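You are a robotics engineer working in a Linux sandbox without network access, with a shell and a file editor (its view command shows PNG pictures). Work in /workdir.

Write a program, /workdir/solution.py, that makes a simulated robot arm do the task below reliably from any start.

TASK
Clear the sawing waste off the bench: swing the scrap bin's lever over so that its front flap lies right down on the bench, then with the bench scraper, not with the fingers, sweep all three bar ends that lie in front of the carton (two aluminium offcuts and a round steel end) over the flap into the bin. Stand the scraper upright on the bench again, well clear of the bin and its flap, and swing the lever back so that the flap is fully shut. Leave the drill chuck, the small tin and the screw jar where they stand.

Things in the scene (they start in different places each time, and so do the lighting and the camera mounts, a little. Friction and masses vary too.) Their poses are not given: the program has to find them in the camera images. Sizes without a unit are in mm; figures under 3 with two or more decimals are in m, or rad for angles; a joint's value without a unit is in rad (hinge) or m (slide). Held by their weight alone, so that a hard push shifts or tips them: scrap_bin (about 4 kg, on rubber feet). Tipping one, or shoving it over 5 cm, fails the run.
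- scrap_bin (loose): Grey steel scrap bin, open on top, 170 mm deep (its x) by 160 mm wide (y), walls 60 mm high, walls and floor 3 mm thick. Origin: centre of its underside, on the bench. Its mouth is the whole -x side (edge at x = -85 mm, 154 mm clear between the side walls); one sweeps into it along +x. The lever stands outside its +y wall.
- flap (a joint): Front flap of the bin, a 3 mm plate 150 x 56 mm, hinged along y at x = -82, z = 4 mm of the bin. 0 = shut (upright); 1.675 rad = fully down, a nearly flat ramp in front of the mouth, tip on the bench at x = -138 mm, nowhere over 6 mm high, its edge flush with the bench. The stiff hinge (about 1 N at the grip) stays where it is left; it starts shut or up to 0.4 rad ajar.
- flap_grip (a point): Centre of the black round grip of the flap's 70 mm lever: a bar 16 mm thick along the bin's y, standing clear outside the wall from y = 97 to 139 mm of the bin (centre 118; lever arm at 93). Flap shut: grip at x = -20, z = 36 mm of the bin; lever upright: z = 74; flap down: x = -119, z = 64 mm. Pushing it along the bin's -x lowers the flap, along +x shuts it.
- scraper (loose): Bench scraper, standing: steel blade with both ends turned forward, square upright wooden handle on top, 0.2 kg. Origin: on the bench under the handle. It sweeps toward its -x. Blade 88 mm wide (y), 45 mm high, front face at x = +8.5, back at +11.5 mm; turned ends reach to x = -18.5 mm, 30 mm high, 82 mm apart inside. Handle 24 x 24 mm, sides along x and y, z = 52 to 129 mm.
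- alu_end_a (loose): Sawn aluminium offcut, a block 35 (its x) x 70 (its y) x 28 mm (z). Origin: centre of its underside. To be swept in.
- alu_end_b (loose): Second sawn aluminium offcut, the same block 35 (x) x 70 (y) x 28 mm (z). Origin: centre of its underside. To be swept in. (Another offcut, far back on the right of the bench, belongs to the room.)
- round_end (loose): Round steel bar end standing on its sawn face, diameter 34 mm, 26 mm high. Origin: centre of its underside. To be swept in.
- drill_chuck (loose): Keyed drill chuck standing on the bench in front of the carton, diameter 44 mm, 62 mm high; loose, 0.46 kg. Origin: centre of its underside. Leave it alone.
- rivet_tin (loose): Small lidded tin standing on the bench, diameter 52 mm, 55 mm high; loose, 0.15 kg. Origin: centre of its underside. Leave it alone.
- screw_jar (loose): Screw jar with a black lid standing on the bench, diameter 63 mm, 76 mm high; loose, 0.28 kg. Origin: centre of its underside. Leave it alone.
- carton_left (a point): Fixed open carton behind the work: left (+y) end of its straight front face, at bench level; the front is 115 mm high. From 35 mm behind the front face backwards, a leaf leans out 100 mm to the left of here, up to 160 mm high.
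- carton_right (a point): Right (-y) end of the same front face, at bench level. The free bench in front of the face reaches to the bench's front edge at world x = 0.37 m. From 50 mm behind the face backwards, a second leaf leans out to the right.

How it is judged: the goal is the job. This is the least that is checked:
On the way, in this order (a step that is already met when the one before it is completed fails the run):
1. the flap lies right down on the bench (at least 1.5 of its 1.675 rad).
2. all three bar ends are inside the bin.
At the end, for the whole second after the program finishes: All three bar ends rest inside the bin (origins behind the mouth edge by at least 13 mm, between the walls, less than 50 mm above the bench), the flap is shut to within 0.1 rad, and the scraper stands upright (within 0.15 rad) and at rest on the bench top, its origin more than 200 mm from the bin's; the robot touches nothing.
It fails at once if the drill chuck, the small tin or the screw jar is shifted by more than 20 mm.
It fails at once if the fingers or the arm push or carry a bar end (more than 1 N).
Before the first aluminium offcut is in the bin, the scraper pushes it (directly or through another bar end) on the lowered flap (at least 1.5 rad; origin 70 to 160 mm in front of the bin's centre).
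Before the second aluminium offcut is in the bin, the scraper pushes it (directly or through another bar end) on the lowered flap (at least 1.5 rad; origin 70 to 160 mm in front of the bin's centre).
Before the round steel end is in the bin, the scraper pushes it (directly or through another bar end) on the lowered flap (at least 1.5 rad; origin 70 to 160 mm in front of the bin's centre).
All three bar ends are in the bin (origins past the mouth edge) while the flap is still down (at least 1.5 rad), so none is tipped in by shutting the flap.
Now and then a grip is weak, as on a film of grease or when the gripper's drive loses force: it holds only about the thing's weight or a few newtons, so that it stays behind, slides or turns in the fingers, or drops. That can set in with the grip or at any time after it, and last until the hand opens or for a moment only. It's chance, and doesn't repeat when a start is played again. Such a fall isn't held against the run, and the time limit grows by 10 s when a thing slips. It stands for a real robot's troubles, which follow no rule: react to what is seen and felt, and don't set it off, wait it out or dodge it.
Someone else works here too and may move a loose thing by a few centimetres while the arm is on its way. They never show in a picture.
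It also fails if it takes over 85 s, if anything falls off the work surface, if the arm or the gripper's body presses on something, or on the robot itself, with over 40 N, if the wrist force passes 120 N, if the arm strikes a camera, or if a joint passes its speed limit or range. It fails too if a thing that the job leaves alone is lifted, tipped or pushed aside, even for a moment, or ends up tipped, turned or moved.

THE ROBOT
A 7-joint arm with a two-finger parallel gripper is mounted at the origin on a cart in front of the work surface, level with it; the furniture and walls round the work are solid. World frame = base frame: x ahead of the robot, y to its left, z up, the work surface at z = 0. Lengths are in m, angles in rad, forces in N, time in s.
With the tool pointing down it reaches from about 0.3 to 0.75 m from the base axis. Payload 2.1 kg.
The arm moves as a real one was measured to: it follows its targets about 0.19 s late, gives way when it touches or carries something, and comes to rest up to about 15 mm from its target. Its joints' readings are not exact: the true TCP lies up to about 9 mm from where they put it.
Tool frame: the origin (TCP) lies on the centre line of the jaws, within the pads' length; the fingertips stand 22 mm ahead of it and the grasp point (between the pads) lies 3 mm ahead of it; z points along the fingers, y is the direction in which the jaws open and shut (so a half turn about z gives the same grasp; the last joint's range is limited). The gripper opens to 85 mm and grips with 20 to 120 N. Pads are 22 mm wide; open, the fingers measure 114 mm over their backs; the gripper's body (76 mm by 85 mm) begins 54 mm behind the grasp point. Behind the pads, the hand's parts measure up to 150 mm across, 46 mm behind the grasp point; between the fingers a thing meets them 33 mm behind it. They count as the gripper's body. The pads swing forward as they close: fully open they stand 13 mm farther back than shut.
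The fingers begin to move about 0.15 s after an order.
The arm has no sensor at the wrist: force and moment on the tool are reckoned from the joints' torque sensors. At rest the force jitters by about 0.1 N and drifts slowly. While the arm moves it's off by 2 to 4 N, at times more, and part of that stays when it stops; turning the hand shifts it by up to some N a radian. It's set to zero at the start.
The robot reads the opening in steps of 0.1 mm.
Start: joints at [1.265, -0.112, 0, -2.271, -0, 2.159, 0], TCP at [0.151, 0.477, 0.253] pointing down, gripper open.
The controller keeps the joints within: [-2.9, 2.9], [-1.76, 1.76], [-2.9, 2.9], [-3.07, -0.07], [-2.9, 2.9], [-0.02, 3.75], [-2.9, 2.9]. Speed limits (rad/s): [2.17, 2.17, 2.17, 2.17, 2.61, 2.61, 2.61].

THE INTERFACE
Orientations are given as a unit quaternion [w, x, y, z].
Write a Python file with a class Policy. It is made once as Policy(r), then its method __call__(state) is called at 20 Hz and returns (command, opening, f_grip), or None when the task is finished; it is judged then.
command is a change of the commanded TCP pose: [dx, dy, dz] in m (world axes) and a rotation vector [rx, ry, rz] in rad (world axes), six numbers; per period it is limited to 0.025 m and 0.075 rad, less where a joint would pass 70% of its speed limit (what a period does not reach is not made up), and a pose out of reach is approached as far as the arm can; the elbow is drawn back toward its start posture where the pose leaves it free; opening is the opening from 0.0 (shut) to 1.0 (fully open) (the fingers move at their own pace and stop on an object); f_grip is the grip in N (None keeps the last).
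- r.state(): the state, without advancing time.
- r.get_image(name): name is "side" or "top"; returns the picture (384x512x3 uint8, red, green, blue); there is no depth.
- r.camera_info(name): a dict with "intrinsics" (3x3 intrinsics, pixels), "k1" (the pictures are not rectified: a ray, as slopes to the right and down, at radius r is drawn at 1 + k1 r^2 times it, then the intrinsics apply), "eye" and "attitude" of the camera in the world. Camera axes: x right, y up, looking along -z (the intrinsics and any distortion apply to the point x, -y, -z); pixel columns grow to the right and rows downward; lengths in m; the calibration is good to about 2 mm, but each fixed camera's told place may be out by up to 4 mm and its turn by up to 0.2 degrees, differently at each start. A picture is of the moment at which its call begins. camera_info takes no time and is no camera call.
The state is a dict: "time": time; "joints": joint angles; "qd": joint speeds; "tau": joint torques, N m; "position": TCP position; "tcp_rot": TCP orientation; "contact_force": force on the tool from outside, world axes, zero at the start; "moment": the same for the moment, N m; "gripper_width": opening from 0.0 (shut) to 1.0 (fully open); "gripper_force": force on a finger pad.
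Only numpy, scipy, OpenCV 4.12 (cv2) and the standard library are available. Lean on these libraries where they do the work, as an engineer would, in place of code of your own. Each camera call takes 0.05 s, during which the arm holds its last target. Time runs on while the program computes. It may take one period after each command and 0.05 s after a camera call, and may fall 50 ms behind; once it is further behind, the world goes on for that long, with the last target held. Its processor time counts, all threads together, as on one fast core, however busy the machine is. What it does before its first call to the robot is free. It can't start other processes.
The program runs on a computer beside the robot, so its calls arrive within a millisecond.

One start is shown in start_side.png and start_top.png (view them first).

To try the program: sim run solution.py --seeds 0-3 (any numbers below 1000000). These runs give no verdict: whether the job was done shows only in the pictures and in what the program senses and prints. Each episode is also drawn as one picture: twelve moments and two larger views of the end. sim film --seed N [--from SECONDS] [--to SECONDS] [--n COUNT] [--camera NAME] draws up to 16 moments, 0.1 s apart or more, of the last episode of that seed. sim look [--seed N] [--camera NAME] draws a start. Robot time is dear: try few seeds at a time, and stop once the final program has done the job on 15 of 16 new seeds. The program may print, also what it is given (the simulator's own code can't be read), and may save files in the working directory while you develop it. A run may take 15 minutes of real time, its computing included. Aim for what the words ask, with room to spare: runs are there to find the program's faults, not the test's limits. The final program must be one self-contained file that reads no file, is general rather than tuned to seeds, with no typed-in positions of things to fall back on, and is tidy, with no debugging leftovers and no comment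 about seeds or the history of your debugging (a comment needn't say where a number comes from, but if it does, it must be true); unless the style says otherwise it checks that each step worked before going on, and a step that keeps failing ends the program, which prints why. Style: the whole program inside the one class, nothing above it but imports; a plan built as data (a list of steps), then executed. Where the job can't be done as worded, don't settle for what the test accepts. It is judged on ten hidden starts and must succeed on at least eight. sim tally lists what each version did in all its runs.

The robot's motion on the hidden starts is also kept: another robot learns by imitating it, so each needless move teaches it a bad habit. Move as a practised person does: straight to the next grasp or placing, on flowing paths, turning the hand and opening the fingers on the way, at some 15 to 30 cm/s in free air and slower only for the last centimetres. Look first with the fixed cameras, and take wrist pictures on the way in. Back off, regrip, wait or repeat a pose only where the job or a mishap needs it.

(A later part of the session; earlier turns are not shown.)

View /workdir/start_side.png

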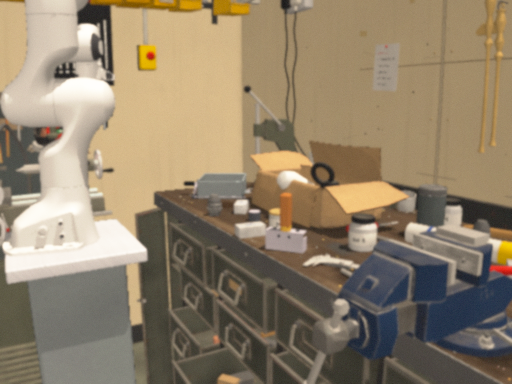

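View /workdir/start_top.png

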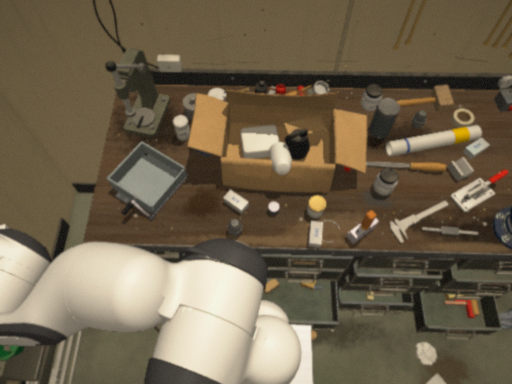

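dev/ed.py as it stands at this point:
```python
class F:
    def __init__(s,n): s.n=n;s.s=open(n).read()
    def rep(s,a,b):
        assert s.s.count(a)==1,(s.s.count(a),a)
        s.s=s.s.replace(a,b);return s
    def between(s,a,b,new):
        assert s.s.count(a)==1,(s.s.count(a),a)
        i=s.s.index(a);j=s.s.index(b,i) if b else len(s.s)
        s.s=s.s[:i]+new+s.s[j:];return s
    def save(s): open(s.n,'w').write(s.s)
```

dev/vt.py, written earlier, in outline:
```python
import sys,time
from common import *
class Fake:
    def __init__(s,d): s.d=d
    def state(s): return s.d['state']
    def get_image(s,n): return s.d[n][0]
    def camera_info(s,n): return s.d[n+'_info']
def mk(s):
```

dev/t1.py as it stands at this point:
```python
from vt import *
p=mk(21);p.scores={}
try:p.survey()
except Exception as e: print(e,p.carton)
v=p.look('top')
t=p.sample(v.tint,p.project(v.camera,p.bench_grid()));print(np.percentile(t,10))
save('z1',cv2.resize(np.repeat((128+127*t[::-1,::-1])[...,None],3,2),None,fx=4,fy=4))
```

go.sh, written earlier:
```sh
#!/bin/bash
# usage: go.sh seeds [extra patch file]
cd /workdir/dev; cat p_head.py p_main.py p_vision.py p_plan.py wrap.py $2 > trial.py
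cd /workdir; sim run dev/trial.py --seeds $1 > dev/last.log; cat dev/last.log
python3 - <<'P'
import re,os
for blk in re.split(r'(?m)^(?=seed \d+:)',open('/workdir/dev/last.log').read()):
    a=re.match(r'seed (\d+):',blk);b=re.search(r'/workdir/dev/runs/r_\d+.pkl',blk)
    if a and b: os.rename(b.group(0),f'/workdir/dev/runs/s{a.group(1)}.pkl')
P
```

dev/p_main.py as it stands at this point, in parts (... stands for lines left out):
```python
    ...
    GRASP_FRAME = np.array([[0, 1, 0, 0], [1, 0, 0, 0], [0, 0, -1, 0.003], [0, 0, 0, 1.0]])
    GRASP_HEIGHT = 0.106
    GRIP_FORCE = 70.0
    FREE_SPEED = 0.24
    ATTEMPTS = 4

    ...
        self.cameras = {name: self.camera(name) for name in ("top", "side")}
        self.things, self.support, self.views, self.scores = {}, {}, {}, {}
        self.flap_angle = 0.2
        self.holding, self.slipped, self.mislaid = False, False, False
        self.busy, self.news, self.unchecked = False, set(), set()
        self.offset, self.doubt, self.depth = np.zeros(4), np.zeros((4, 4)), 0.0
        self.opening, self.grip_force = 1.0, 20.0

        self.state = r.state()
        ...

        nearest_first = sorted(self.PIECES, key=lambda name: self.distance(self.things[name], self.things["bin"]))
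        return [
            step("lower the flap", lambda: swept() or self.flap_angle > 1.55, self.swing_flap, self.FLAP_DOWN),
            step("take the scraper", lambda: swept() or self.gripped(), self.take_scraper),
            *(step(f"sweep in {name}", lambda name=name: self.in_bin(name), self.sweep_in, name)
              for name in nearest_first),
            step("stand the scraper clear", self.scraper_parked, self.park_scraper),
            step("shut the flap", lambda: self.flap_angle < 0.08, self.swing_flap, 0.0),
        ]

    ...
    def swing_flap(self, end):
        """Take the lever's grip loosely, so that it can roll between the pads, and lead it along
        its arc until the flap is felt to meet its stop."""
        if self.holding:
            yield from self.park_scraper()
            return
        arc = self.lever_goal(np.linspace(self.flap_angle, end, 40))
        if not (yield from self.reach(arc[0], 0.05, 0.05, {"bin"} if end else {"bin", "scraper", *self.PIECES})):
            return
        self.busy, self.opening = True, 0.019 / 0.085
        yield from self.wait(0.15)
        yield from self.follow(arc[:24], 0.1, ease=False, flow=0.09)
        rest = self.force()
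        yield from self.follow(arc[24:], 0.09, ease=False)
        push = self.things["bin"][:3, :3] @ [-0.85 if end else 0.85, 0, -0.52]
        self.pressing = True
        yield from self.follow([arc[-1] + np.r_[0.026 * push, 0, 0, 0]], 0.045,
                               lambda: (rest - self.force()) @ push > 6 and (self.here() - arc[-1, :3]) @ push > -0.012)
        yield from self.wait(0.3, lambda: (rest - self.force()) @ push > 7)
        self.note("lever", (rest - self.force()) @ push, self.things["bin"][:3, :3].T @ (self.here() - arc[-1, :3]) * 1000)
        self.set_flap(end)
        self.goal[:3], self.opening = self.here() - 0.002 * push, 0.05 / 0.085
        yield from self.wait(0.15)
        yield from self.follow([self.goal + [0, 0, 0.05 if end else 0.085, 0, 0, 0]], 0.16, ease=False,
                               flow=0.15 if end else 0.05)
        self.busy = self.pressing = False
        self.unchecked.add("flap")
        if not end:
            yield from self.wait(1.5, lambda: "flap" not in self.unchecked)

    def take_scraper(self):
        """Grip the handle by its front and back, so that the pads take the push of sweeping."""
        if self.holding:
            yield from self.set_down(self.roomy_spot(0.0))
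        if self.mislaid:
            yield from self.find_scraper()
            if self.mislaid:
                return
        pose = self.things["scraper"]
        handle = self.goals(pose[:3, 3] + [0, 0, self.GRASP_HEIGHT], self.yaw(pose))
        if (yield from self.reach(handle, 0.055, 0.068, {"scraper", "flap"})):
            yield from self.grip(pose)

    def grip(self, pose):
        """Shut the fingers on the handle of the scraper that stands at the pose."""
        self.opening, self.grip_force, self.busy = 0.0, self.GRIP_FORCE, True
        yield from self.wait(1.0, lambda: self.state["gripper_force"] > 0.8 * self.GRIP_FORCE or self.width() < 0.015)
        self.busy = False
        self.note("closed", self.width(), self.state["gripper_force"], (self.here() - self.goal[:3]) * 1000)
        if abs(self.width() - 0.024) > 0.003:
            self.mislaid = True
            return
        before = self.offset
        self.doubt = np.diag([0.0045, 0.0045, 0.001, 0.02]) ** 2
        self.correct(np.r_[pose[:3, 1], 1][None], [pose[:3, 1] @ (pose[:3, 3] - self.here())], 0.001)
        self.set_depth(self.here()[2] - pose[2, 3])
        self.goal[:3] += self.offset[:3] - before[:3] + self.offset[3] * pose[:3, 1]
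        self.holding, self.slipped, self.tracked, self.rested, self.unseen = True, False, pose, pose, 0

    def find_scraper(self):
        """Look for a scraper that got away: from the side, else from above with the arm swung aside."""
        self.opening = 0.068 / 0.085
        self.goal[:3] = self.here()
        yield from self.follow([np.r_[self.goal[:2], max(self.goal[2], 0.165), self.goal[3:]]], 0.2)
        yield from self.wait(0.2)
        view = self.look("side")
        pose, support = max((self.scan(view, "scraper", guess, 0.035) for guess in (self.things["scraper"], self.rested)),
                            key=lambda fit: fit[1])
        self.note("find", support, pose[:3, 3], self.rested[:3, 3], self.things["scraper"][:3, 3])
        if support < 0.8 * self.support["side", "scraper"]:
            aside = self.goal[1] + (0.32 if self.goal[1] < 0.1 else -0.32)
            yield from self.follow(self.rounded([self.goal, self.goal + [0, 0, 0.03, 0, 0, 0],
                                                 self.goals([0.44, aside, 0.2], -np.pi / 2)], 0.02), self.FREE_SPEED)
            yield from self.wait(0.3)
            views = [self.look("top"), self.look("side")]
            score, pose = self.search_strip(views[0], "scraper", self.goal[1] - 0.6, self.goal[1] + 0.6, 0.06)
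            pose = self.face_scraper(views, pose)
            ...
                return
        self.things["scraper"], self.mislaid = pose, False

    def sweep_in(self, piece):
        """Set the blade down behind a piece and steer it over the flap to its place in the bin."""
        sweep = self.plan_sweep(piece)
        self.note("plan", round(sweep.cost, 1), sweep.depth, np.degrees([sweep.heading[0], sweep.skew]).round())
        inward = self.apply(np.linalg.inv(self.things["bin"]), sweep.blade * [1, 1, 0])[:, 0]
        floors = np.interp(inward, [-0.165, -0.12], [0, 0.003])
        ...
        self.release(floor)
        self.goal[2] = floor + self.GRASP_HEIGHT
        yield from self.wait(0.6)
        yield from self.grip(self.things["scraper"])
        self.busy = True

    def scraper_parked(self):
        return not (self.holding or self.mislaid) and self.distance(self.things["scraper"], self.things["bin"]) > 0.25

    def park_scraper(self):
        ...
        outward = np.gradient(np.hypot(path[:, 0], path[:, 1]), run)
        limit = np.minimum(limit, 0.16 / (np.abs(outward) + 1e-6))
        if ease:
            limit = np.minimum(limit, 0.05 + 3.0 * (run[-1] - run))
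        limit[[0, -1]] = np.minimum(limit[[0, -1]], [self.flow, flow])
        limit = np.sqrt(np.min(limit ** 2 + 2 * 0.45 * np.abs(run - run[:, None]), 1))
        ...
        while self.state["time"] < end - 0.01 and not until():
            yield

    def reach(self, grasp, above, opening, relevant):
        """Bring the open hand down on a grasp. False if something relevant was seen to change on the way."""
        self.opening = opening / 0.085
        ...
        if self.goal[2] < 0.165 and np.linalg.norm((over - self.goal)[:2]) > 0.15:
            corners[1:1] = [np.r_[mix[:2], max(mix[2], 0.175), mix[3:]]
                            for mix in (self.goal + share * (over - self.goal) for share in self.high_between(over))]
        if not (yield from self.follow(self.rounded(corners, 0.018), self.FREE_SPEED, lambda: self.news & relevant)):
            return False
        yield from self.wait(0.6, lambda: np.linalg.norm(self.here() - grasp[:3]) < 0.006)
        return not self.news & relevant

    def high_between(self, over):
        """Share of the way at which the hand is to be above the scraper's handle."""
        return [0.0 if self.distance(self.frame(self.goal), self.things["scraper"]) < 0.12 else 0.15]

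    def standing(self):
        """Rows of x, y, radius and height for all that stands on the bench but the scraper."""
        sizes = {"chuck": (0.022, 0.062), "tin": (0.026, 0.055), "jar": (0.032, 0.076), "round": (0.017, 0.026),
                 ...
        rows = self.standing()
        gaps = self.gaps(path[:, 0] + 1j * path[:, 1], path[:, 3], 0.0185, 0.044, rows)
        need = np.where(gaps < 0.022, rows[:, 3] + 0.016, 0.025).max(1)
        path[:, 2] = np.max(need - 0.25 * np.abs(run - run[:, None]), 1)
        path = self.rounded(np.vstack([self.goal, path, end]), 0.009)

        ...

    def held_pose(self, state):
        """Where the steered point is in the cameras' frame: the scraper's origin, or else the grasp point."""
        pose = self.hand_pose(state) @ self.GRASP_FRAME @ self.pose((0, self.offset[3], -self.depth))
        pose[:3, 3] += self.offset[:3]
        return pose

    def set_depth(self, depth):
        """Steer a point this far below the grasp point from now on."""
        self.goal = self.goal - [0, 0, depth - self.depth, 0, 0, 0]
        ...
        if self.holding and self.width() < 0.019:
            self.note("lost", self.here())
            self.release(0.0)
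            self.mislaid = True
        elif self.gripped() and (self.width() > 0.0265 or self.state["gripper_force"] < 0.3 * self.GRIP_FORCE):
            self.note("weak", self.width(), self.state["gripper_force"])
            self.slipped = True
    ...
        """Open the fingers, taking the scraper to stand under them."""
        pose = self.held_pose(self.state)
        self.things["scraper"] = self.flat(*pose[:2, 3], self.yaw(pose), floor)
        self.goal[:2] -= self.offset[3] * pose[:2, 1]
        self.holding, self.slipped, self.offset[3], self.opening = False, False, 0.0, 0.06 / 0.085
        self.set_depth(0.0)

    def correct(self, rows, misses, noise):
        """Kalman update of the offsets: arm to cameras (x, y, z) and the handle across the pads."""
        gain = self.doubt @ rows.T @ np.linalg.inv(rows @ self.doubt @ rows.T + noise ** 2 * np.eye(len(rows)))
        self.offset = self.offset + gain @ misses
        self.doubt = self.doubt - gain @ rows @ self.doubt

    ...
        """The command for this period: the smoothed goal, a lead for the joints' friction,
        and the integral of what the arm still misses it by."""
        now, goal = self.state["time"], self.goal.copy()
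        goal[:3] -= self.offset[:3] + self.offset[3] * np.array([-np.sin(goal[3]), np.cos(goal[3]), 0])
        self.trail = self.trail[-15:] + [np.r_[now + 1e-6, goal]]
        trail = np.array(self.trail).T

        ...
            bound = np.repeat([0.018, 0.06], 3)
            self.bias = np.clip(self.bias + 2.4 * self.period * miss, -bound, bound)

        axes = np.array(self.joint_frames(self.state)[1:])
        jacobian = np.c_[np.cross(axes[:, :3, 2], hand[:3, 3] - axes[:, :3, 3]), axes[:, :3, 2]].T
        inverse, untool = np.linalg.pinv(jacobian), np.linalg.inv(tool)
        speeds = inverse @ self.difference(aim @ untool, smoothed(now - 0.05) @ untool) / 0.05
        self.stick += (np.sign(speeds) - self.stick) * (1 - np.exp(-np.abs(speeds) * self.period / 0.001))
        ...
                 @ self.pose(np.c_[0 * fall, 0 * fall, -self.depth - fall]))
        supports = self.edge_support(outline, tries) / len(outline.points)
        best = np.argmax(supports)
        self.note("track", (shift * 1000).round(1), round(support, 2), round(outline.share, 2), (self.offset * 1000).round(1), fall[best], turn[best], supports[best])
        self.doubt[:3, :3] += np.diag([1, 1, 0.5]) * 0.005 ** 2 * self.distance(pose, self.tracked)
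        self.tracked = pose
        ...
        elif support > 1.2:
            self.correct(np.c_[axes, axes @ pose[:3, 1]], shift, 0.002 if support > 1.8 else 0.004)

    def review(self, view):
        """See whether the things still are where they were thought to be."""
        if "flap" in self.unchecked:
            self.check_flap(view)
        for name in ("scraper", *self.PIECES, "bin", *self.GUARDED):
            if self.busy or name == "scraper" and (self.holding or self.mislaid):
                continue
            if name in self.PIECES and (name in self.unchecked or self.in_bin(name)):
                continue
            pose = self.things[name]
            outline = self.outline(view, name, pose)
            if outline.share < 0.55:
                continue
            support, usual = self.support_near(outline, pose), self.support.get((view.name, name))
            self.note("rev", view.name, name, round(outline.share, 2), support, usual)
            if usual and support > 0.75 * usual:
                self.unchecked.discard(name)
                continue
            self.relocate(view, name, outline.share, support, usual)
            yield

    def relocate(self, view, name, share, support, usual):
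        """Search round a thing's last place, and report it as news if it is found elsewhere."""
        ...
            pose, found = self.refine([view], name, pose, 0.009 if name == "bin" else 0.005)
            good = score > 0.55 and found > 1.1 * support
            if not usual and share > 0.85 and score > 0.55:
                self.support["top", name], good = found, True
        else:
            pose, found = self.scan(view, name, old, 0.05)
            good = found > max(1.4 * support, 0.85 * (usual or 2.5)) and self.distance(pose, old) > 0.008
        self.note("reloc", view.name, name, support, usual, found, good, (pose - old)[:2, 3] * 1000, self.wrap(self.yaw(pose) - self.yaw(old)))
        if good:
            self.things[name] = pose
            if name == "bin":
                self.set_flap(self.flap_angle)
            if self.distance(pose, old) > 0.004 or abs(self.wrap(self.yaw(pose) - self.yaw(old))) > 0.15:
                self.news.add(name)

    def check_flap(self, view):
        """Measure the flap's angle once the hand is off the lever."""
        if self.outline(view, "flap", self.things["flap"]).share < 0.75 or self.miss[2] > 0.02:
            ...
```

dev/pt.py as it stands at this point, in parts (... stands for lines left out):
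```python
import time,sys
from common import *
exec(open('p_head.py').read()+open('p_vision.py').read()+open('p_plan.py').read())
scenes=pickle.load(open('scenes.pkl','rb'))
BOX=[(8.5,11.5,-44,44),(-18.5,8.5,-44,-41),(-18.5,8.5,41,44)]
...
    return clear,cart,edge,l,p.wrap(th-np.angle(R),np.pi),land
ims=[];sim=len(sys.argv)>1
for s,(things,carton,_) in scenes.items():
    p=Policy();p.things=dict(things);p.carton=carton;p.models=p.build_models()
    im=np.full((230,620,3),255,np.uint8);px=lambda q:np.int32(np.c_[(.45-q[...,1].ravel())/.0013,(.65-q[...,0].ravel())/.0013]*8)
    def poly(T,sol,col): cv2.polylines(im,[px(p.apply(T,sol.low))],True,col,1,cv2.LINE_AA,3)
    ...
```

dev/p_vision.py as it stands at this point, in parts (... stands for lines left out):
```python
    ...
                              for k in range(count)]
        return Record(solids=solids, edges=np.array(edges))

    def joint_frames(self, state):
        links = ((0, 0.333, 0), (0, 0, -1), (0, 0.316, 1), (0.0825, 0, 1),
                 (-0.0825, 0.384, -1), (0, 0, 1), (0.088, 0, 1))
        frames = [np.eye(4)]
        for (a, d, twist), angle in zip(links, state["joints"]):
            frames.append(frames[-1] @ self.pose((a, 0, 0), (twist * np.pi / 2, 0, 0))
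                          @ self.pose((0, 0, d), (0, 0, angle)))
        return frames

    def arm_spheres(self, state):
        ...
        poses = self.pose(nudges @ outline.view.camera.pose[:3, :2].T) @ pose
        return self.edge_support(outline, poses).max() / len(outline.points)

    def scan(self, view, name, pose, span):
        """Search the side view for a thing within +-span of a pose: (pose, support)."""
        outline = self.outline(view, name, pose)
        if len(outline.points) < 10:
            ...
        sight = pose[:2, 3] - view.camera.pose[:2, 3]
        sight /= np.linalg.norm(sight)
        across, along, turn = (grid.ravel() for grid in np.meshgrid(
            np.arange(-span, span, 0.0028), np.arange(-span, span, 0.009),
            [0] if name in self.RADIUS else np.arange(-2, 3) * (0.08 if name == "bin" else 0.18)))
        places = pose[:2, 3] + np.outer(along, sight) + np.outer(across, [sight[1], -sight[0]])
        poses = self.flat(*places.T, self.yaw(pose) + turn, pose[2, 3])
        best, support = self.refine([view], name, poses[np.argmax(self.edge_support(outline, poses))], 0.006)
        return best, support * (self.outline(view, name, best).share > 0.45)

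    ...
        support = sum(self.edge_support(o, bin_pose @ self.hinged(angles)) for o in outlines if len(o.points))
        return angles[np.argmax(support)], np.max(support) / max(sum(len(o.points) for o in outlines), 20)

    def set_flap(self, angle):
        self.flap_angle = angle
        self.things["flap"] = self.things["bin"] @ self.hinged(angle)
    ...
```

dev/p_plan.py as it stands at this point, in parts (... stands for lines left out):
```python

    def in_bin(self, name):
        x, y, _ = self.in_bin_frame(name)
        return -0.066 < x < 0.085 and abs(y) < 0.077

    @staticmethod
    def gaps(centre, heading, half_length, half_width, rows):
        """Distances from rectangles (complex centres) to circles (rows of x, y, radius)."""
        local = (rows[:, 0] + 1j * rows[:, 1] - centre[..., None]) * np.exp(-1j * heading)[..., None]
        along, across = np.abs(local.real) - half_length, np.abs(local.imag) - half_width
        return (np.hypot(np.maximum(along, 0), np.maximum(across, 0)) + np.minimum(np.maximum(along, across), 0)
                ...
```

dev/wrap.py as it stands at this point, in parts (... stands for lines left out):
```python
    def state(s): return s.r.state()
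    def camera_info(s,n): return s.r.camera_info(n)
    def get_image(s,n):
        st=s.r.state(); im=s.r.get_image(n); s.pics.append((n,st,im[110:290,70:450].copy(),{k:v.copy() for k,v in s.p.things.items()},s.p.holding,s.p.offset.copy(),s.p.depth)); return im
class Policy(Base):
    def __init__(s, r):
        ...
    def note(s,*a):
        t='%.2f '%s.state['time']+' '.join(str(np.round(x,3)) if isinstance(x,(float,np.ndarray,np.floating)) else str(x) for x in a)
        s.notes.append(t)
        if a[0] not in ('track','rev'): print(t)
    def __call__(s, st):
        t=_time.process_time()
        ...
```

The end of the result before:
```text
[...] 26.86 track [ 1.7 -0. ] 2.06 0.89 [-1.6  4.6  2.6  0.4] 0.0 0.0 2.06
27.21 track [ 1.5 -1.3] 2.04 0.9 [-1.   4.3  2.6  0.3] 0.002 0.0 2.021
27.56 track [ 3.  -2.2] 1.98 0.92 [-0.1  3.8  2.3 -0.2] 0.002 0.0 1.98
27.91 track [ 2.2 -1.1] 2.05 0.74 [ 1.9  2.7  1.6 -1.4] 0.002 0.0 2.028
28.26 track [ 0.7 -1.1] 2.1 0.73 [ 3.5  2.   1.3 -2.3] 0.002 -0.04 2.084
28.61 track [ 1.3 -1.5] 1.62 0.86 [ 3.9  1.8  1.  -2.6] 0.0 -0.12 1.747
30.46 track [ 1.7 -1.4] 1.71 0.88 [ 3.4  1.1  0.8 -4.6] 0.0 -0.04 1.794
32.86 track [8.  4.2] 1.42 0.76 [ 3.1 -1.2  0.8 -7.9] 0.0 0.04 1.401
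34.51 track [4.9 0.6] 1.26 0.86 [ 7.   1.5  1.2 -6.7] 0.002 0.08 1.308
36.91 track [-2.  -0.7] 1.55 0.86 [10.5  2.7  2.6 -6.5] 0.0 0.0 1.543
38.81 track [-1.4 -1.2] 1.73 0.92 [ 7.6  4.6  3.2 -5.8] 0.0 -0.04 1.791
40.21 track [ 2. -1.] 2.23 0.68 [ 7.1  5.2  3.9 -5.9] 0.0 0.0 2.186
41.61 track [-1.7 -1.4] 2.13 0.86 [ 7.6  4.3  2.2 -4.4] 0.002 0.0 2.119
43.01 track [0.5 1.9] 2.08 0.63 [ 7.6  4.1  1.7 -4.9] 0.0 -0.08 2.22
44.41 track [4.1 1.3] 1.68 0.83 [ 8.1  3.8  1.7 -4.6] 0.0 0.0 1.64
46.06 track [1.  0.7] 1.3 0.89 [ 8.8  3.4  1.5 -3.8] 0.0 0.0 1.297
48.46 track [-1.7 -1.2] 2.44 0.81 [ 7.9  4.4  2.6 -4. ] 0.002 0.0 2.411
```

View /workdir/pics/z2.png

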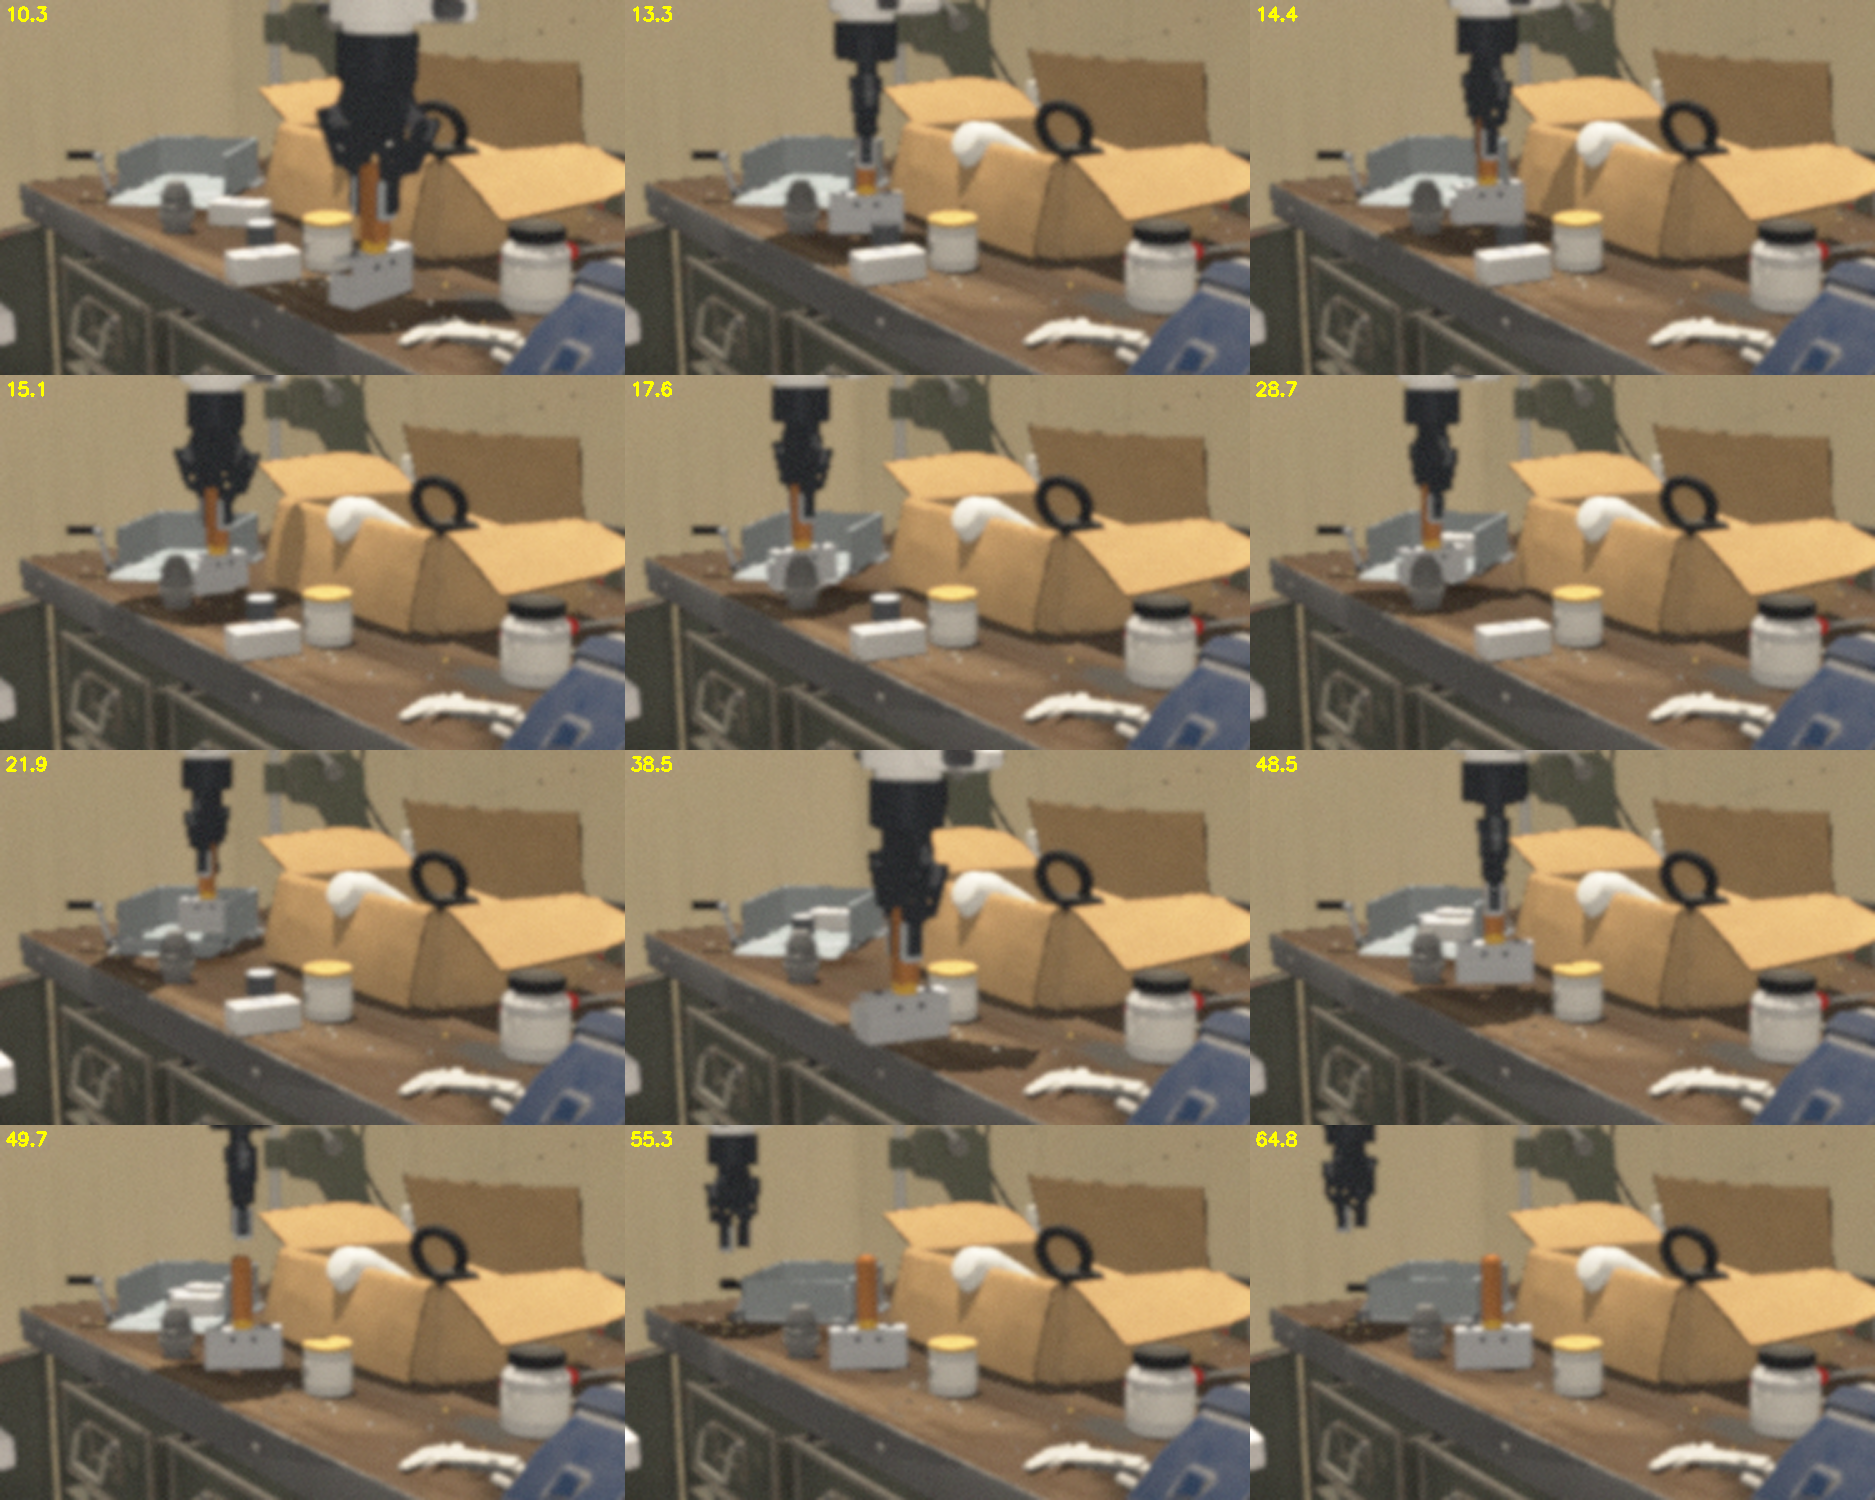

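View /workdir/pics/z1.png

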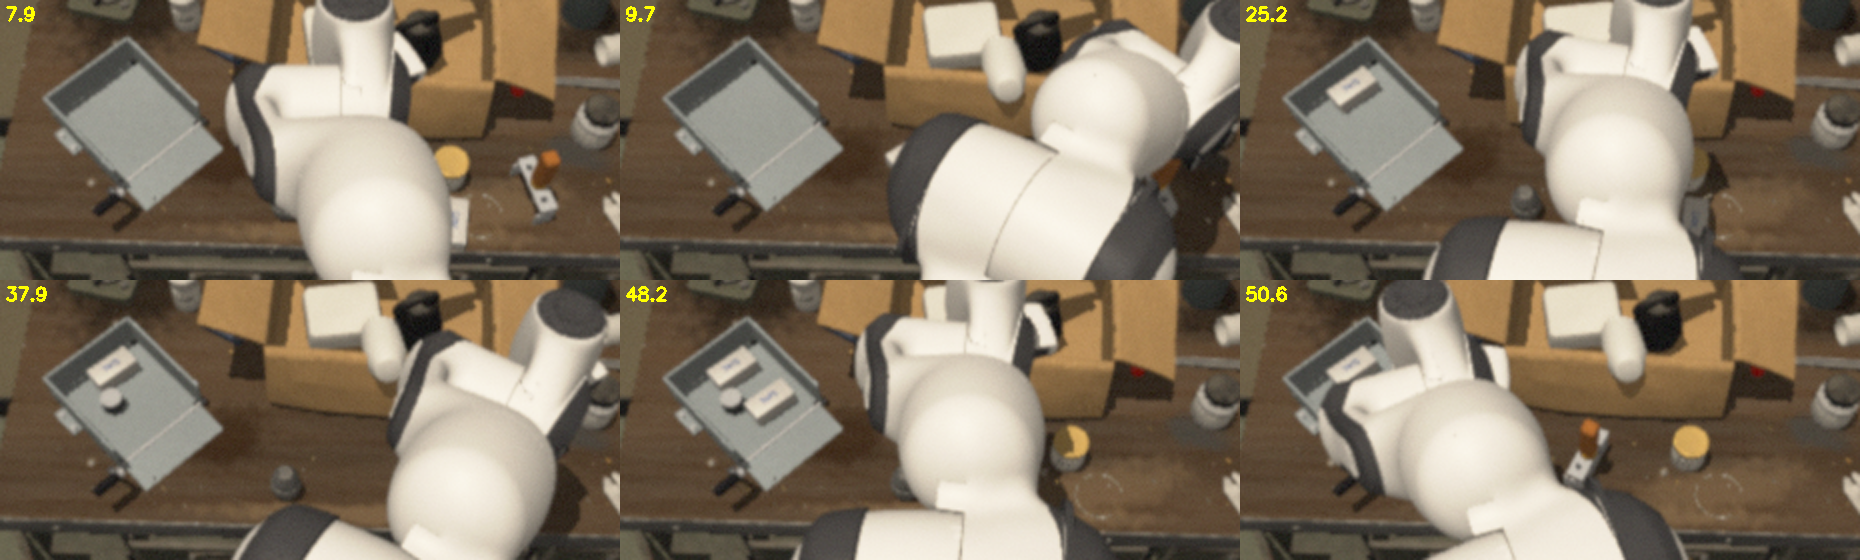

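```bash
cd /workdir/dev; python3 - <<'E'
from ed import F
f=F('p_main.py')
f.rep('''        self.holding, self.slipped, self.mislaid = False, False, False
        self.busy, self.news, self.unchecked = False, set(), set()
        self.offset, self.doubt, self.depth = np.zeros(4), np.zeros((4, 4)), 0.0
''','''        self.holding = self.slipped = self.busy = False
        self.news, self.unchecked, self.missing = set(), set(), set()
        self.depth, self.rested, self.tracked, self.alarms = 0.0, None, None, 0
        # Errors of the seven joints, of the top camera (x, y) and of the grip (across the pads, down).
        self.errors, self.doubt = np.zeros(11), np.diag([0.0035] * 7 + [0.003] * 2 + [0.0] * 2) ** 2
''')
f.rep('''lambda: swept() or self.flap_angle > 1.55,''','''lambda: swept() or self.flap_at(self.FLAP_DOWN),''')
f.rep("lambda: self.flap_angle < 0.08,","lambda: self.flap_at(0.0),")
f.between("        if self.holding:\n            yield from self.park_scraper()","    def take_scraper",'''        if self.holding:
            yield from self.park_scraper()
            return
        if "flap" in self.missing:
            yield from self.look_for("flap")
            if self.flap_at(end) or "flap" in self.missing:
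                return
        arc = self.lever_goal(np.linspace(self.flap_angle, end, 40))
        if not (yield from self.reach(arc[0], 0.05, {"bin"} if end else {"bin", "scraper", *self.PIECES})):
            return
        self.busy, self.opening = True, 0.019 / 0.085
        yield from self.wait(0.15)
        yield from self.follow(arc[:20], 0.1, ease=False, flow=0.09)
        rest, inward = self.force(), self.things["bin"][:3, 0] * (-1 if end else 1)
        push = 0.85 * inward - [0, 0, 0.52]

        def load():
            return (rest - self.force()) @ push

        def short():
            return (arc[-1, :3] - self.here()) @ inward

        if (yield from self.follow(arc[20:], 0.09, lambda: load() > 14, ease=False, flow=0.04)):
            self.pressing = True
            yield from self.follow([arc[-1] + np.r_[0.026 * push, 0, 0, 0]], 0.04, lambda: load() > 6)
            yield from self.wait(0.3, lambda: load() > 7)
        self.note("lever", load(), self.things["bin"][:3, :3].T @ (self.here() - arc[-1, :3]) * 1000)
        stopped = load() > 5 and abs(short()) < 0.014
        if stopped and end:
            self.correct(inward[None] @ self.sensitivity(self.state), [short() + 0.002], 0.002)
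        self.set_flap(end)
        self.goal[:3], self.opening = self.here() - 0.002 * push, 0.05 / 0.085
        yield from self.wait(0.15)
        yield from self.follow([self.goal + [0, 0, 0.05 if end else 0.08, 0, 0, 0]], 0.16, ease=False,
                               flow=0.15 if end else 0.05)
        self.busy = self.pressing = False
        (self.unchecked if stopped else self.missing).add("flap")
        if not end:
            yield from self.wait(1.2, lambda: "flap" not in self.unchecked)

    def flap_at(self, angle):
        return "flap" not in self.missing and abs(self.flap_angle - angle) < 0.07

''')
f.between("        if self.mislaid:\n            yield from self.find_scraper()","    def sweep_in",'''        if "scraper" in self.missing:
            yield from self.look_for("scraper")
        if self.holding or "scraper" in self.missing:
            return
        pose = self.things["scraper"]
        handle = self.goals(pose[:3, 3] + [0, 0, self.GRASP_HEIGHT], self.yaw(pose))
        if (yield from self.reach(handle, 0.068, {"scraper", "flap"})):
            yield from self.grip(pose, 0.0015)

    def grip(self, pose, noise):
        """Shut the fingers on the handle of the scraper, which is known to `noise` to stand at the pose."""
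        self.opening, self.grip_force, self.busy = 0.0, self.GRIP_FORCE, True
        yield from self.wait(1.0, lambda: self.state["gripper_force"] > 0.8 * self.GRIP_FORCE or self.width() < 0.015)
        self.busy = False
        self.note("closed", self.width(), self.state["gripper_force"], (self.here() - self.goal[:3]) * 1000)
        if abs(self.width() - 0.024) > 0.003:
            self.missing.add("scraper")
            return
        self.set_depth(self.here()[2] - pose[2, 3])
        self.doubt[[9, 10], [9, 10]] = 0.015 ** 2
        before, axes = self.here(), pose[:3, 1:3].T
        self.correct(axes @ self.sensitivity(self.state), axes @ (pose[:3, 3] - before), np.array([noise, 0.001]))
        self.goal[:3] += self.here() - before
        self.holding, self.slipped, self.tracked, self.rested, self.alarms = True, False, pose, pose, 0

    def look_for(self, name):
        """Find something that is not where it should be, swinging the arm aside if it hides it."""
        height = 0.095 if self.holding else 0.17
        self.goal[:3] = self.here()
        if not self.holding:
            self.opening = 0.068 / 0.085
        yield from self.follow([np.r_[self.goal[:2], max(self.goal[2], height), self.goal[3:]]], 0.2)
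        sides = [0.33, -0.25] if name != "flap" and self.things[name][1, 3] < 0.05 else [-0.25, 0.33]
        for aside in [None] + sides:
            if aside:
                yield from self.follow([self.goals([0.44, aside, height], -np.pi / 2)], self.FREE_SPEED)
            yield from self.wait(0.3)
            if self.recognise([self.look("top"), self.look("side")], name):
                self.missing.discard(name)
                return

''')
f.rep('''        sweep = self.plan_sweep(piece)
''','''        if piece in self.missing:
            yield from self.look_for(piece)
            return
        sweep = self.plan_sweep(piece)
''')
f.rep('''        yield from self.grip(self.things["scraper"])
''','''        yield from self.grip(self.things["scraper"], 0.006)
''')
f.rep('''        return not (self.holding or self.mislaid) and self.distance(self.things["scraper"], self.things["bin"]) > 0.25''',
'''        clear = self.distance(self.things["scraper"], self.things["bin"]) > 0.25
        return clear and not self.holding and "scraper" not in self.missing''')
f.rep("0.05 + 3.0 * (run[-1] - run)","0.03 + 3.0 * (run[-1] - run)")
f.between("    def reach(","        if not (yield from self.follow(self.rounded(corners, 0.018)",'''    def reach(self, grasp, opening, relevant):
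        """Bring the open hand down on a grasp, high enough on the way to pass over the scraper's handle.
        False if something relevant was seen to change."""
        self.opening = opening / 0.085
        over = grasp + [0, 0, 0.072, 0, 0, 0]
        corners = [self.goal, over, grasp]
        way = np.linalg.norm((over - self.goal)[:2])
        if self.goal[2] < 0.17 and way > 0.02:
            at_scraper = self.distance(self.frame(self.goal), self.things["scraper"]) < 0.1
            lifted = self.goal + (over - self.goal) * (0 if at_scraper or way < 0.2 else 0.15)
            corners.insert(1, np.r_[lifted[:2], 0.178, lifted[3:]])
        elif way < 0.02 and self.goal[2] < over[2]:
            over[2] = max(self.goal[2], grasp[2])
''')
f.between("    def high_between","    def standing","")
f.rep('''        path[:, 2] = np.max(need''','''        need = np.minimum(np.maximum.accumulate(need), np.maximum.accumulate(need[::-1])[::-1])
        path[:, 2] = np.max(need''')
f.between('''        pose = self.hand_pose(state) @ self.GRASP_FRAME @ self.pose((0, self.offset[3]''',"    def set_depth",'''        pose = self.hand_pose(state) @ self.GRASP_FRAME @ self.pose((0, 0, -self.depth))
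        pose[:3, 3] += self.sensitivity(state) @ self.errors
        return pose

    def jacobian(self, state, point):
        axes = self.joint_frames(state)[1:]
        return np.c_[np.cross(axes[:, :3, 2], point - axes[:, :3, 3]), axes[:, :3, 2]].T

    def sensitivity(self, state):
        """How each of the errors shifts the steered point."""
        grasp = self.hand_pose(state) @ self.GRASP_FRAME
        joints = self.jacobian(state, grasp[:3, 3] - self.depth * grasp[:3, 2])[:3]
        return np.c_[joints, np.eye(3)[:, :2], grasp[:3, 1], -grasp[:3, 2]]

''')
f.rep('''            self.mislaid = True
        elif''','''            self.missing.add("scraper")
        elif''').rep("< 0.3 * self.GRIP_FORCE","< 8")
f.rep('''        self.goal[:2] -= self.offset[3] * pose[:2, 1]
        self.holding, self.slipped, self.offset[3], self.opening = False, False, 0.0, 0.06 / 0.085
''','''        self.goal[:3] -= self.sensitivity(self.state)[:, 9:] @ self.errors[9:]
        self.errors[9:] = self.doubt[9:] = self.doubt[:, 9:] = 0
        self.holding, self.slipped, self.opening = False, False, 0.06 / 0.085
''')
f.rep('"""Kalman update of the offsets: arm to cameras (x, y, z) and the handle across the pads."""','"""Kalman update of the errors from measured misses of the steered point."""').rep("self.offset = self.offset + gain","self.errors = self.errors + gain")
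f.rep("        goal[:3] -= self.offset[:3] + self.offset[3] * np.array([-np.sin(goal[3]), np.cos(goal[3]), 0])\n","        goal[:3] -= self.sensitivity(self.state) @ self.errors\n")
f.between("        axes = np.array(self.joint_frames(self.state)[1:])","        inverse, untool","        jacobian = self.jacobian(self.state, hand[:3, 3])\n")
f.between('        self.note("track"',"    def review",'''        self.note("track", (shift * 1000).round(1), round(support, 2), round(outline.share, 2), (self.sensitivity(view.state) @ self.errors * 1000).round(1), (self.errors[9:]*1000).round(1), fall[best], turn[best], supports[best])
        self.doubt[[7, 8, 10], [7, 8, 10]] += 0.003 ** 2 * self.distance(pose, self.tracked)
        self.tracked = pose
        astray = (fall[best] > 0.007 or abs(turn[best]) > 0.1) and supports[best] > max(1.3, 1.08 * support)
        self.alarms = self.alarms + 1 if astray else 0
        if self.alarms > 1 or astray and supports[best] > 1.3 * support:
            self.note("slid", fall[best], turn[best])
            self.slipped = True
            self.set_depth(self.depth + fall[best])
        elif support > 1.3 and not astray:
            self.correct(axes @ self.sensitivity(view.state), shift, 0.002 if support > 1.8 else 0.005)

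''')
f.rep('''            if self.busy or name == "scraper" and (self.holding or self.mislaid):
                continue
            if name in self.PIECES and (name in self.unchecked or self.in_bin(name)):
                continue
''','''            if self.busy or name in self.missing or name == "scraper" and self.holding:
                continue
            if name in self.PIECES and (name in self.unchecked or self.in_bin(name)):
                if name in self.unchecked and view.name == "top":
                    self.check_piece(view, name)
                    yield
                continue
''').rep('''("scraper", *self.PIECES, "bin", *self.GUARDED):''','''("scraper", *sorted(self.PIECES, key=lambda piece: -self.in_bin_frame(piece)[0]), "bin", *self.GUARDED):''')
f.rep('''            if usual and support > 0.75 * usual:
                self.unchecked.discard(name)
                continue
            self.relocate(view, name, outline.share, support, usual)
            yield
''','''            if not usual or support < 0.75 * usual or name in self.unchecked and view.name == "top":
                self.relocate(view, name, outline.share, support, usual)
                yield
''')
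f.rep('''                self.support["top", name], good = found, True
''','''                self.support["top", name], good = found, True
            if name in self.unchecked and share > 0.85:
                self.unchecked.discard(name)
                self.note("parked", score, found, (pose - old)[:2, 3] * 1000, self.wrap(self.yaw(pose) - self.yaw(old)))
                good = False
                if score < 0.5 or found < 1.4:
                    self.report_missing(name)
''')
f.between("    def check_flap",None,'''    def report_missing(self, name):
        self.note("missing", name)
        self.missing.add(name)
        self.news.add(name)

    def check_flap(self, view):
        """Once the hand is off the lever, see that the flap stayed: down from above, shut from the side."""
        down = self.flap_angle > 1
        if view.name != ("top" if down else "side") or self.outline(view, "flap", self.things["flap"]).share < 0.75:
            return
        if np.linalg.norm(self.held_pose(view.state)[:3, 3] - self.lever_goal(self.flap_angle)[:3]) < 0.055:
            return
        angle = self.measure_flap(view) if down else self.grip_angle(view)
        self.note("flap", view.name, angle)
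        self.unchecked.discard("flap")
        if angle < 1.5 if down else angle > 0.1:
            self.report_missing("flap")

    def check_piece(self, view, name):
        """See where a piece that was pushed has come to lie."""
        old = self.things[name]
        if self.hidden(view, self.apply(old, [(x, y, 0) for x in (-0.04, 0.04) for y in (-0.04, 0.04)]), {}).any():
            return
        self.unchecked.discard(name)
        pose, support = self.scan(view, name, old, 0.036, np.arange(-4, 5) * 0.16)
        self.note("piece", name, support, (np.linalg.inv(self.things["bin"]) @ pose)[:2, 3] * 1000, (pose - old)[:2, 3] * 1000, self.wrap(self.yaw(pose) - self.yaw(old)))
        if support < self.PIECE_SUPPORT:
            self.report_missing(name)
            return
        was_in, self.things[name] = self.in_bin(name), pose
        if was_in != self.in_bin(name):
            self.news.add(name)

    def recognise(self, views, name):
        """Search the views far and wide for a missing thing; true if it is found."""
        top, side = views
        if name == "flap":
            if self.outline(top, "bin", self.things["bin"]).share < 0.9:
                return False
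            self.relocate(top, "bin", 1.0, 0.0, None)
            angle = self.measure_flap(top)
            angle = self.grip_angle(side) if angle < 0.4 else angle
            self.set_flap(self.FLAP_DOWN if angle > 1.62 else max(angle, 0.0))
            return True
        if name == "scraper":
            pose, support = max((self.scan(side, name, guess, 0.035) for guess in (self.things[name], self.rested)
                                 if guess is not None), key=lambda fit: fit[1])
            self.note("find", support, pose[:3, 3])
            if support < 1.75:
                score, pose = self.search_strip(top, name, -0.48, 0.45, 0.06)
                pose, support = self.refine(views, name, self.face_scraper(views, pose), 0.002)
                support *= score > 0.55 and self.outline(top, name, pose).share > 0.7
                self.note("find top", score, support, pose[:3, 3])
            found = support > 1.5
        else:
            score, pose = self.search_strip(top, name, self.carton.right - 0.05, self.carton.left + 0.14)
            pose, support = self.refine([top], name, pose)
            found = score > 0.75 and support > 2
            if not found and self.outline(top, "bin", self.things["bin"]).share > 0.9:
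                spots = [self.things["bin"] @ self.flat(x, y, 0, 0.003) for x in (-0.11, -0.035, 0.04) for y in (-0.033, 0.033)]
                pose, support = max((self.scan(top, name, spot, 0.04, np.arange(12) * np.pi / 12) for spot in spots),
                                    key=lambda fit: fit[1])
                found = support > self.PIECE_SUPPORT
            self.note("find", name, score, support, pose[:3, 3])
        if found:
            self.things[name] = pose
        return found

''')
f.rep("    FREE_SPEED","    PIECE_SUPPORT = 1.2\n    FREE_SPEED")
f.save()

f=F('p_vision.py')
f.rep('''            frames.append(frames[-1] @ self.pose((a, 0, 0), (twist * np.pi / 2, 0, 0))
                          @ self.pose((0, 0, d), (0, 0, angle)))
        return frames''','''            c, s, keep = np.cos(angle), np.sin(angle), 1 - abs(twist)
            frames.append(frames[-1] @ [[c, -s, 0, a], [s * keep, c * keep, -twist, -twist * d],
                                        [s * twist, c * twist, keep, keep * d], [0, 0, 0, 1]])
        return np.array(frames)''').rep('''    def joint_frames(self, state):
''','''    @staticmethod
    def joint_frames(state):
        """The base's and the seven joints' frames, from the arm's modified DH table."""
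''')
f.rep('''    def scan(self, view, name, pose, span):
        """Search the side view for a thing within +-span of a pose: (pose, support)."""''','''    def scan(self, view, name, pose, span, turns=(-0.36, -0.18, 0, 0.18, 0.36)):
        """Search a view's edges for a thing within +-span of a pose, but not inside a bar end: (pose, support)."""''')
f.rep('''np.arange(-span, span, 0.009),
            [0] if name in self.RADIUS else np.arange(-2, 3) * (0.08 if name == "bin" else 0.18)))''','''np.arange(-span, span, 0.009 if view.name == "side" else 0.003),
            [0] if name in self.RADIUS else np.multiply(turns, 0.4 if name == "bin" else 1)))''')
f.rep('''        best, support = self.refine([view], name, poses[np.argmax(self.edge_support(outline, poses))], 0.006)''','''        supports = self.edge_support(outline, poses)
        for other in set(self.PIECES) - self.unchecked - self.missing - {name}:
            supports[np.linalg.norm(places - self.things[other][:2, 3], axis=1) < 0.03] = 0
        best, support = self.refine([view], name, poses[np.argmax(supports)], 0.006 if view.name == "side" else 0.003)''')
f.rep("    def set_flap(",'''    def measure_flap(self, top):
        """The flap's angle, whatever it is, in the top view."""
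        return max((self.fit_flap([top], self.things["bin"], guess, 0.15) for guess in np.linspace(0.05, 1.6, 7)),
                   key=lambda fit: fit[1])[0]

    def grip_angle(self, side):
        """The angle of a nearly shut flap, from the height of the black grip in the side view."""
        angles = np.arange(-0.15, 0.6, 0.01)
        bar = self.apply(self.things["bin"] @ self.hinged(angles), self.GRIP + np.outer(np.arange(-3, 4), [0, 0.003, 0]))
        middle, above, below = (self.sample(side.contrast, self.project(side.camera, bar + [0, 0, z]))[..., 0].mean(1)
                                for z in (0, 0.011, -0.011))
        return angles[np.argmax(above + below - 2 * middle + np.minimum(above, below) - middle)]

    def set_flap(''')
f.save()
F('p_plan.py').rep("return -0.066 < x < 0.085 and abs(y) < 0.077","return name not in self.missing and -0.079 + self.half_depth(name) < x < 0.085 and abs(y) < 0.077").save()
F('pt.py').rep("p.carton=carton;","p.carton=carton;p.missing=set();").save()
F('wrap.py').rep("s.p.offset.copy()","s.p.errors.copy()").rep("('track','rev')","('track','rev') and not (a[0]=='reloc' and not a[6])").save()
E
cat > t1.py <<'E'
from vt import *
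for s in range(32):
    p=mk(s);p.scores={};p.survey();print(s,round(p.flap_angle,2),round(p.grip_angle(p.look('side')),2),round(p.measure_flap(p.look('top')),2),end=' | ')
E
python3 t1.py
cat > probe.py <<'E'

class Policy(Policy):
    def park_scraper(s):
        for y in (0.06,-0.02,-0.09):
            yield from s.carry(s.goals([0.503,y,0.008],-np.pi/2),set())
            yield from s.wait(.5)
            rest=s.force();s.pressing=True
            yield from s.follow([s.goal+[.04,0,0,0,0,0]],.02,lambda:(rest-s.force())[0]>5)
            s.note('probe',y,s.here()[0]+.044,s.carton.x,rest-s.force())
            s.pressing=False
            yield from s.follow([np.r_[0.5,s.goal[1:]]],.05)
        yield from Base.park_scraper(s)
E
./go.sh 8 probe.py
```

```text
0 0.38 0.33 0.37 | 1 0.18 0.15 0.18 | 2 0.3 0.26 0.31 | 3 0.08 0.03 0.1 | 4 0.28 0.25 0.28 | 5 0.08 0.0 0.08 | 6 0.45 0.41 0.46 | 7 0.2 0.11 0.2 | 8 0.4 0.34 0.42 | 9 0.35 0.31 0.34 | 10 0.25 0.22 0.26 | 11 0.13 0.08 0.6 | 12 0.23 0.13 0.22 | 13 0.1 0.02 0.6 | 14 0.3 0.24 0.31 | 15 0.28 0.23 0.29 | 16 0.3 0.25 0.29 | 17 0.15 0.09 0.16 | 18 0.43 0.41 0.45 | 19 0.2 0.15 0.6 | 20 0.13 0.15 0.54 | 21 0.32 0.25 0.34 | 22 0.25 0.19 0.25 | 23 0.32 0.27 0.32 | 24 0.28 0.2 0.28 | 25 0.05 0.02 0.05 | 26 0.38 0.33 0.37 | 27 0.43 0.38 0.42 | 28 0.1 0.02 0.63 | 29 0.1 0.08 0.55 | 30 0.35 0.36 0.34 | 31 0.35 0.27 0.34 | seed 8: ran (56.93 s, 0.58 s of it while the program computed)
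  peaks (forces smoothed over 0.04 s; joint_speed as a share of its limit): {'wrist_N': 11.08, 'joint_speed': 0.37}; upsets: ['alu_end_a was moved 16 mm at 7.2 s']
  printed:
    0.73 lower the flap
    3.43 reloc top chuck 1.531 None 1.535 True [ 2.628 -0.478] 0.0
    5.43 lever 7.446 [3.508 0.075 0.776]
    5.98 take the scraper
    7.88 flap top 1.705
    8.48 reloc top block_1 0.997 3.449 3.41 True [ 9.668 12.889] -0.01
    10.08 closed 0.023 69.047 [-0.516 -0.543 -2.891]
    10.08 sweep in block_1
    10.08 plan 6.5 0.018 [76. 12.]
    17.18 swept 60 False [-1.13  -2.949 -0.307] [-1.073 -0.158  1.004]
    17.38 sweep in round
    17.38 plan 2.9 0.017 [ 57. -27.]
    19.78 piece block_1 2.778 [ 51.202 -16.197] [-2.456 -4.698] -0.041
    26.18 swept 60 False [ 0.396 -0.758 -0.604] [-1.374 -2.229 -1.188]
    26.33 sweep in block_2
    26.33 plan 6.1 0.018 [92. -7.]
    28.33 piece round 2.914 [12.316 13.276] [ 4.013 -6.533] -0.0
    28.88 piece block_1 2.84 [ 50.583 -16.643] [ 0.08  -0.759] 0.017
    36.68 swept 60 False [-1.85 -1.7  -0.65] [ 0.753 -1.338 -0.127]
    36.83 stand the scraper clear
    38.78 piece block_1 2.842 [ 50.611 -16.463] [-0.142  0.113] -0.001
    38.83 piece round 2.814 [13.415 13.375] [0.458 1.004] -0.0
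    38.88 piece block_2 2.619 [-27.802 -14.276] [-3.135 -2.013] -0.069
    41.18 probe 0.06 0.559 0.554 [ 5.195 -1.01  -3.127]
    44.93 probe -0.02 0.55 0.554 [ 5.253  1.22  -2.237]
    47.48 probe -0.09 0.547 0.554 [ 5.715  1.127 -2.209]
    48.98 park [-6.918  0.861 15.684] [ 0.468 -0.066  0.002]
    49.58 shut the flap
    54.48 lever 7.288 [ 3.463 -0.038 -7.808]
    55.43 flap side 0.0
    /workdir/dev/runs/r_572208928.pkl
seed 8 drawn, picture: /workdir/pics/film_37_8.png
1 run
```

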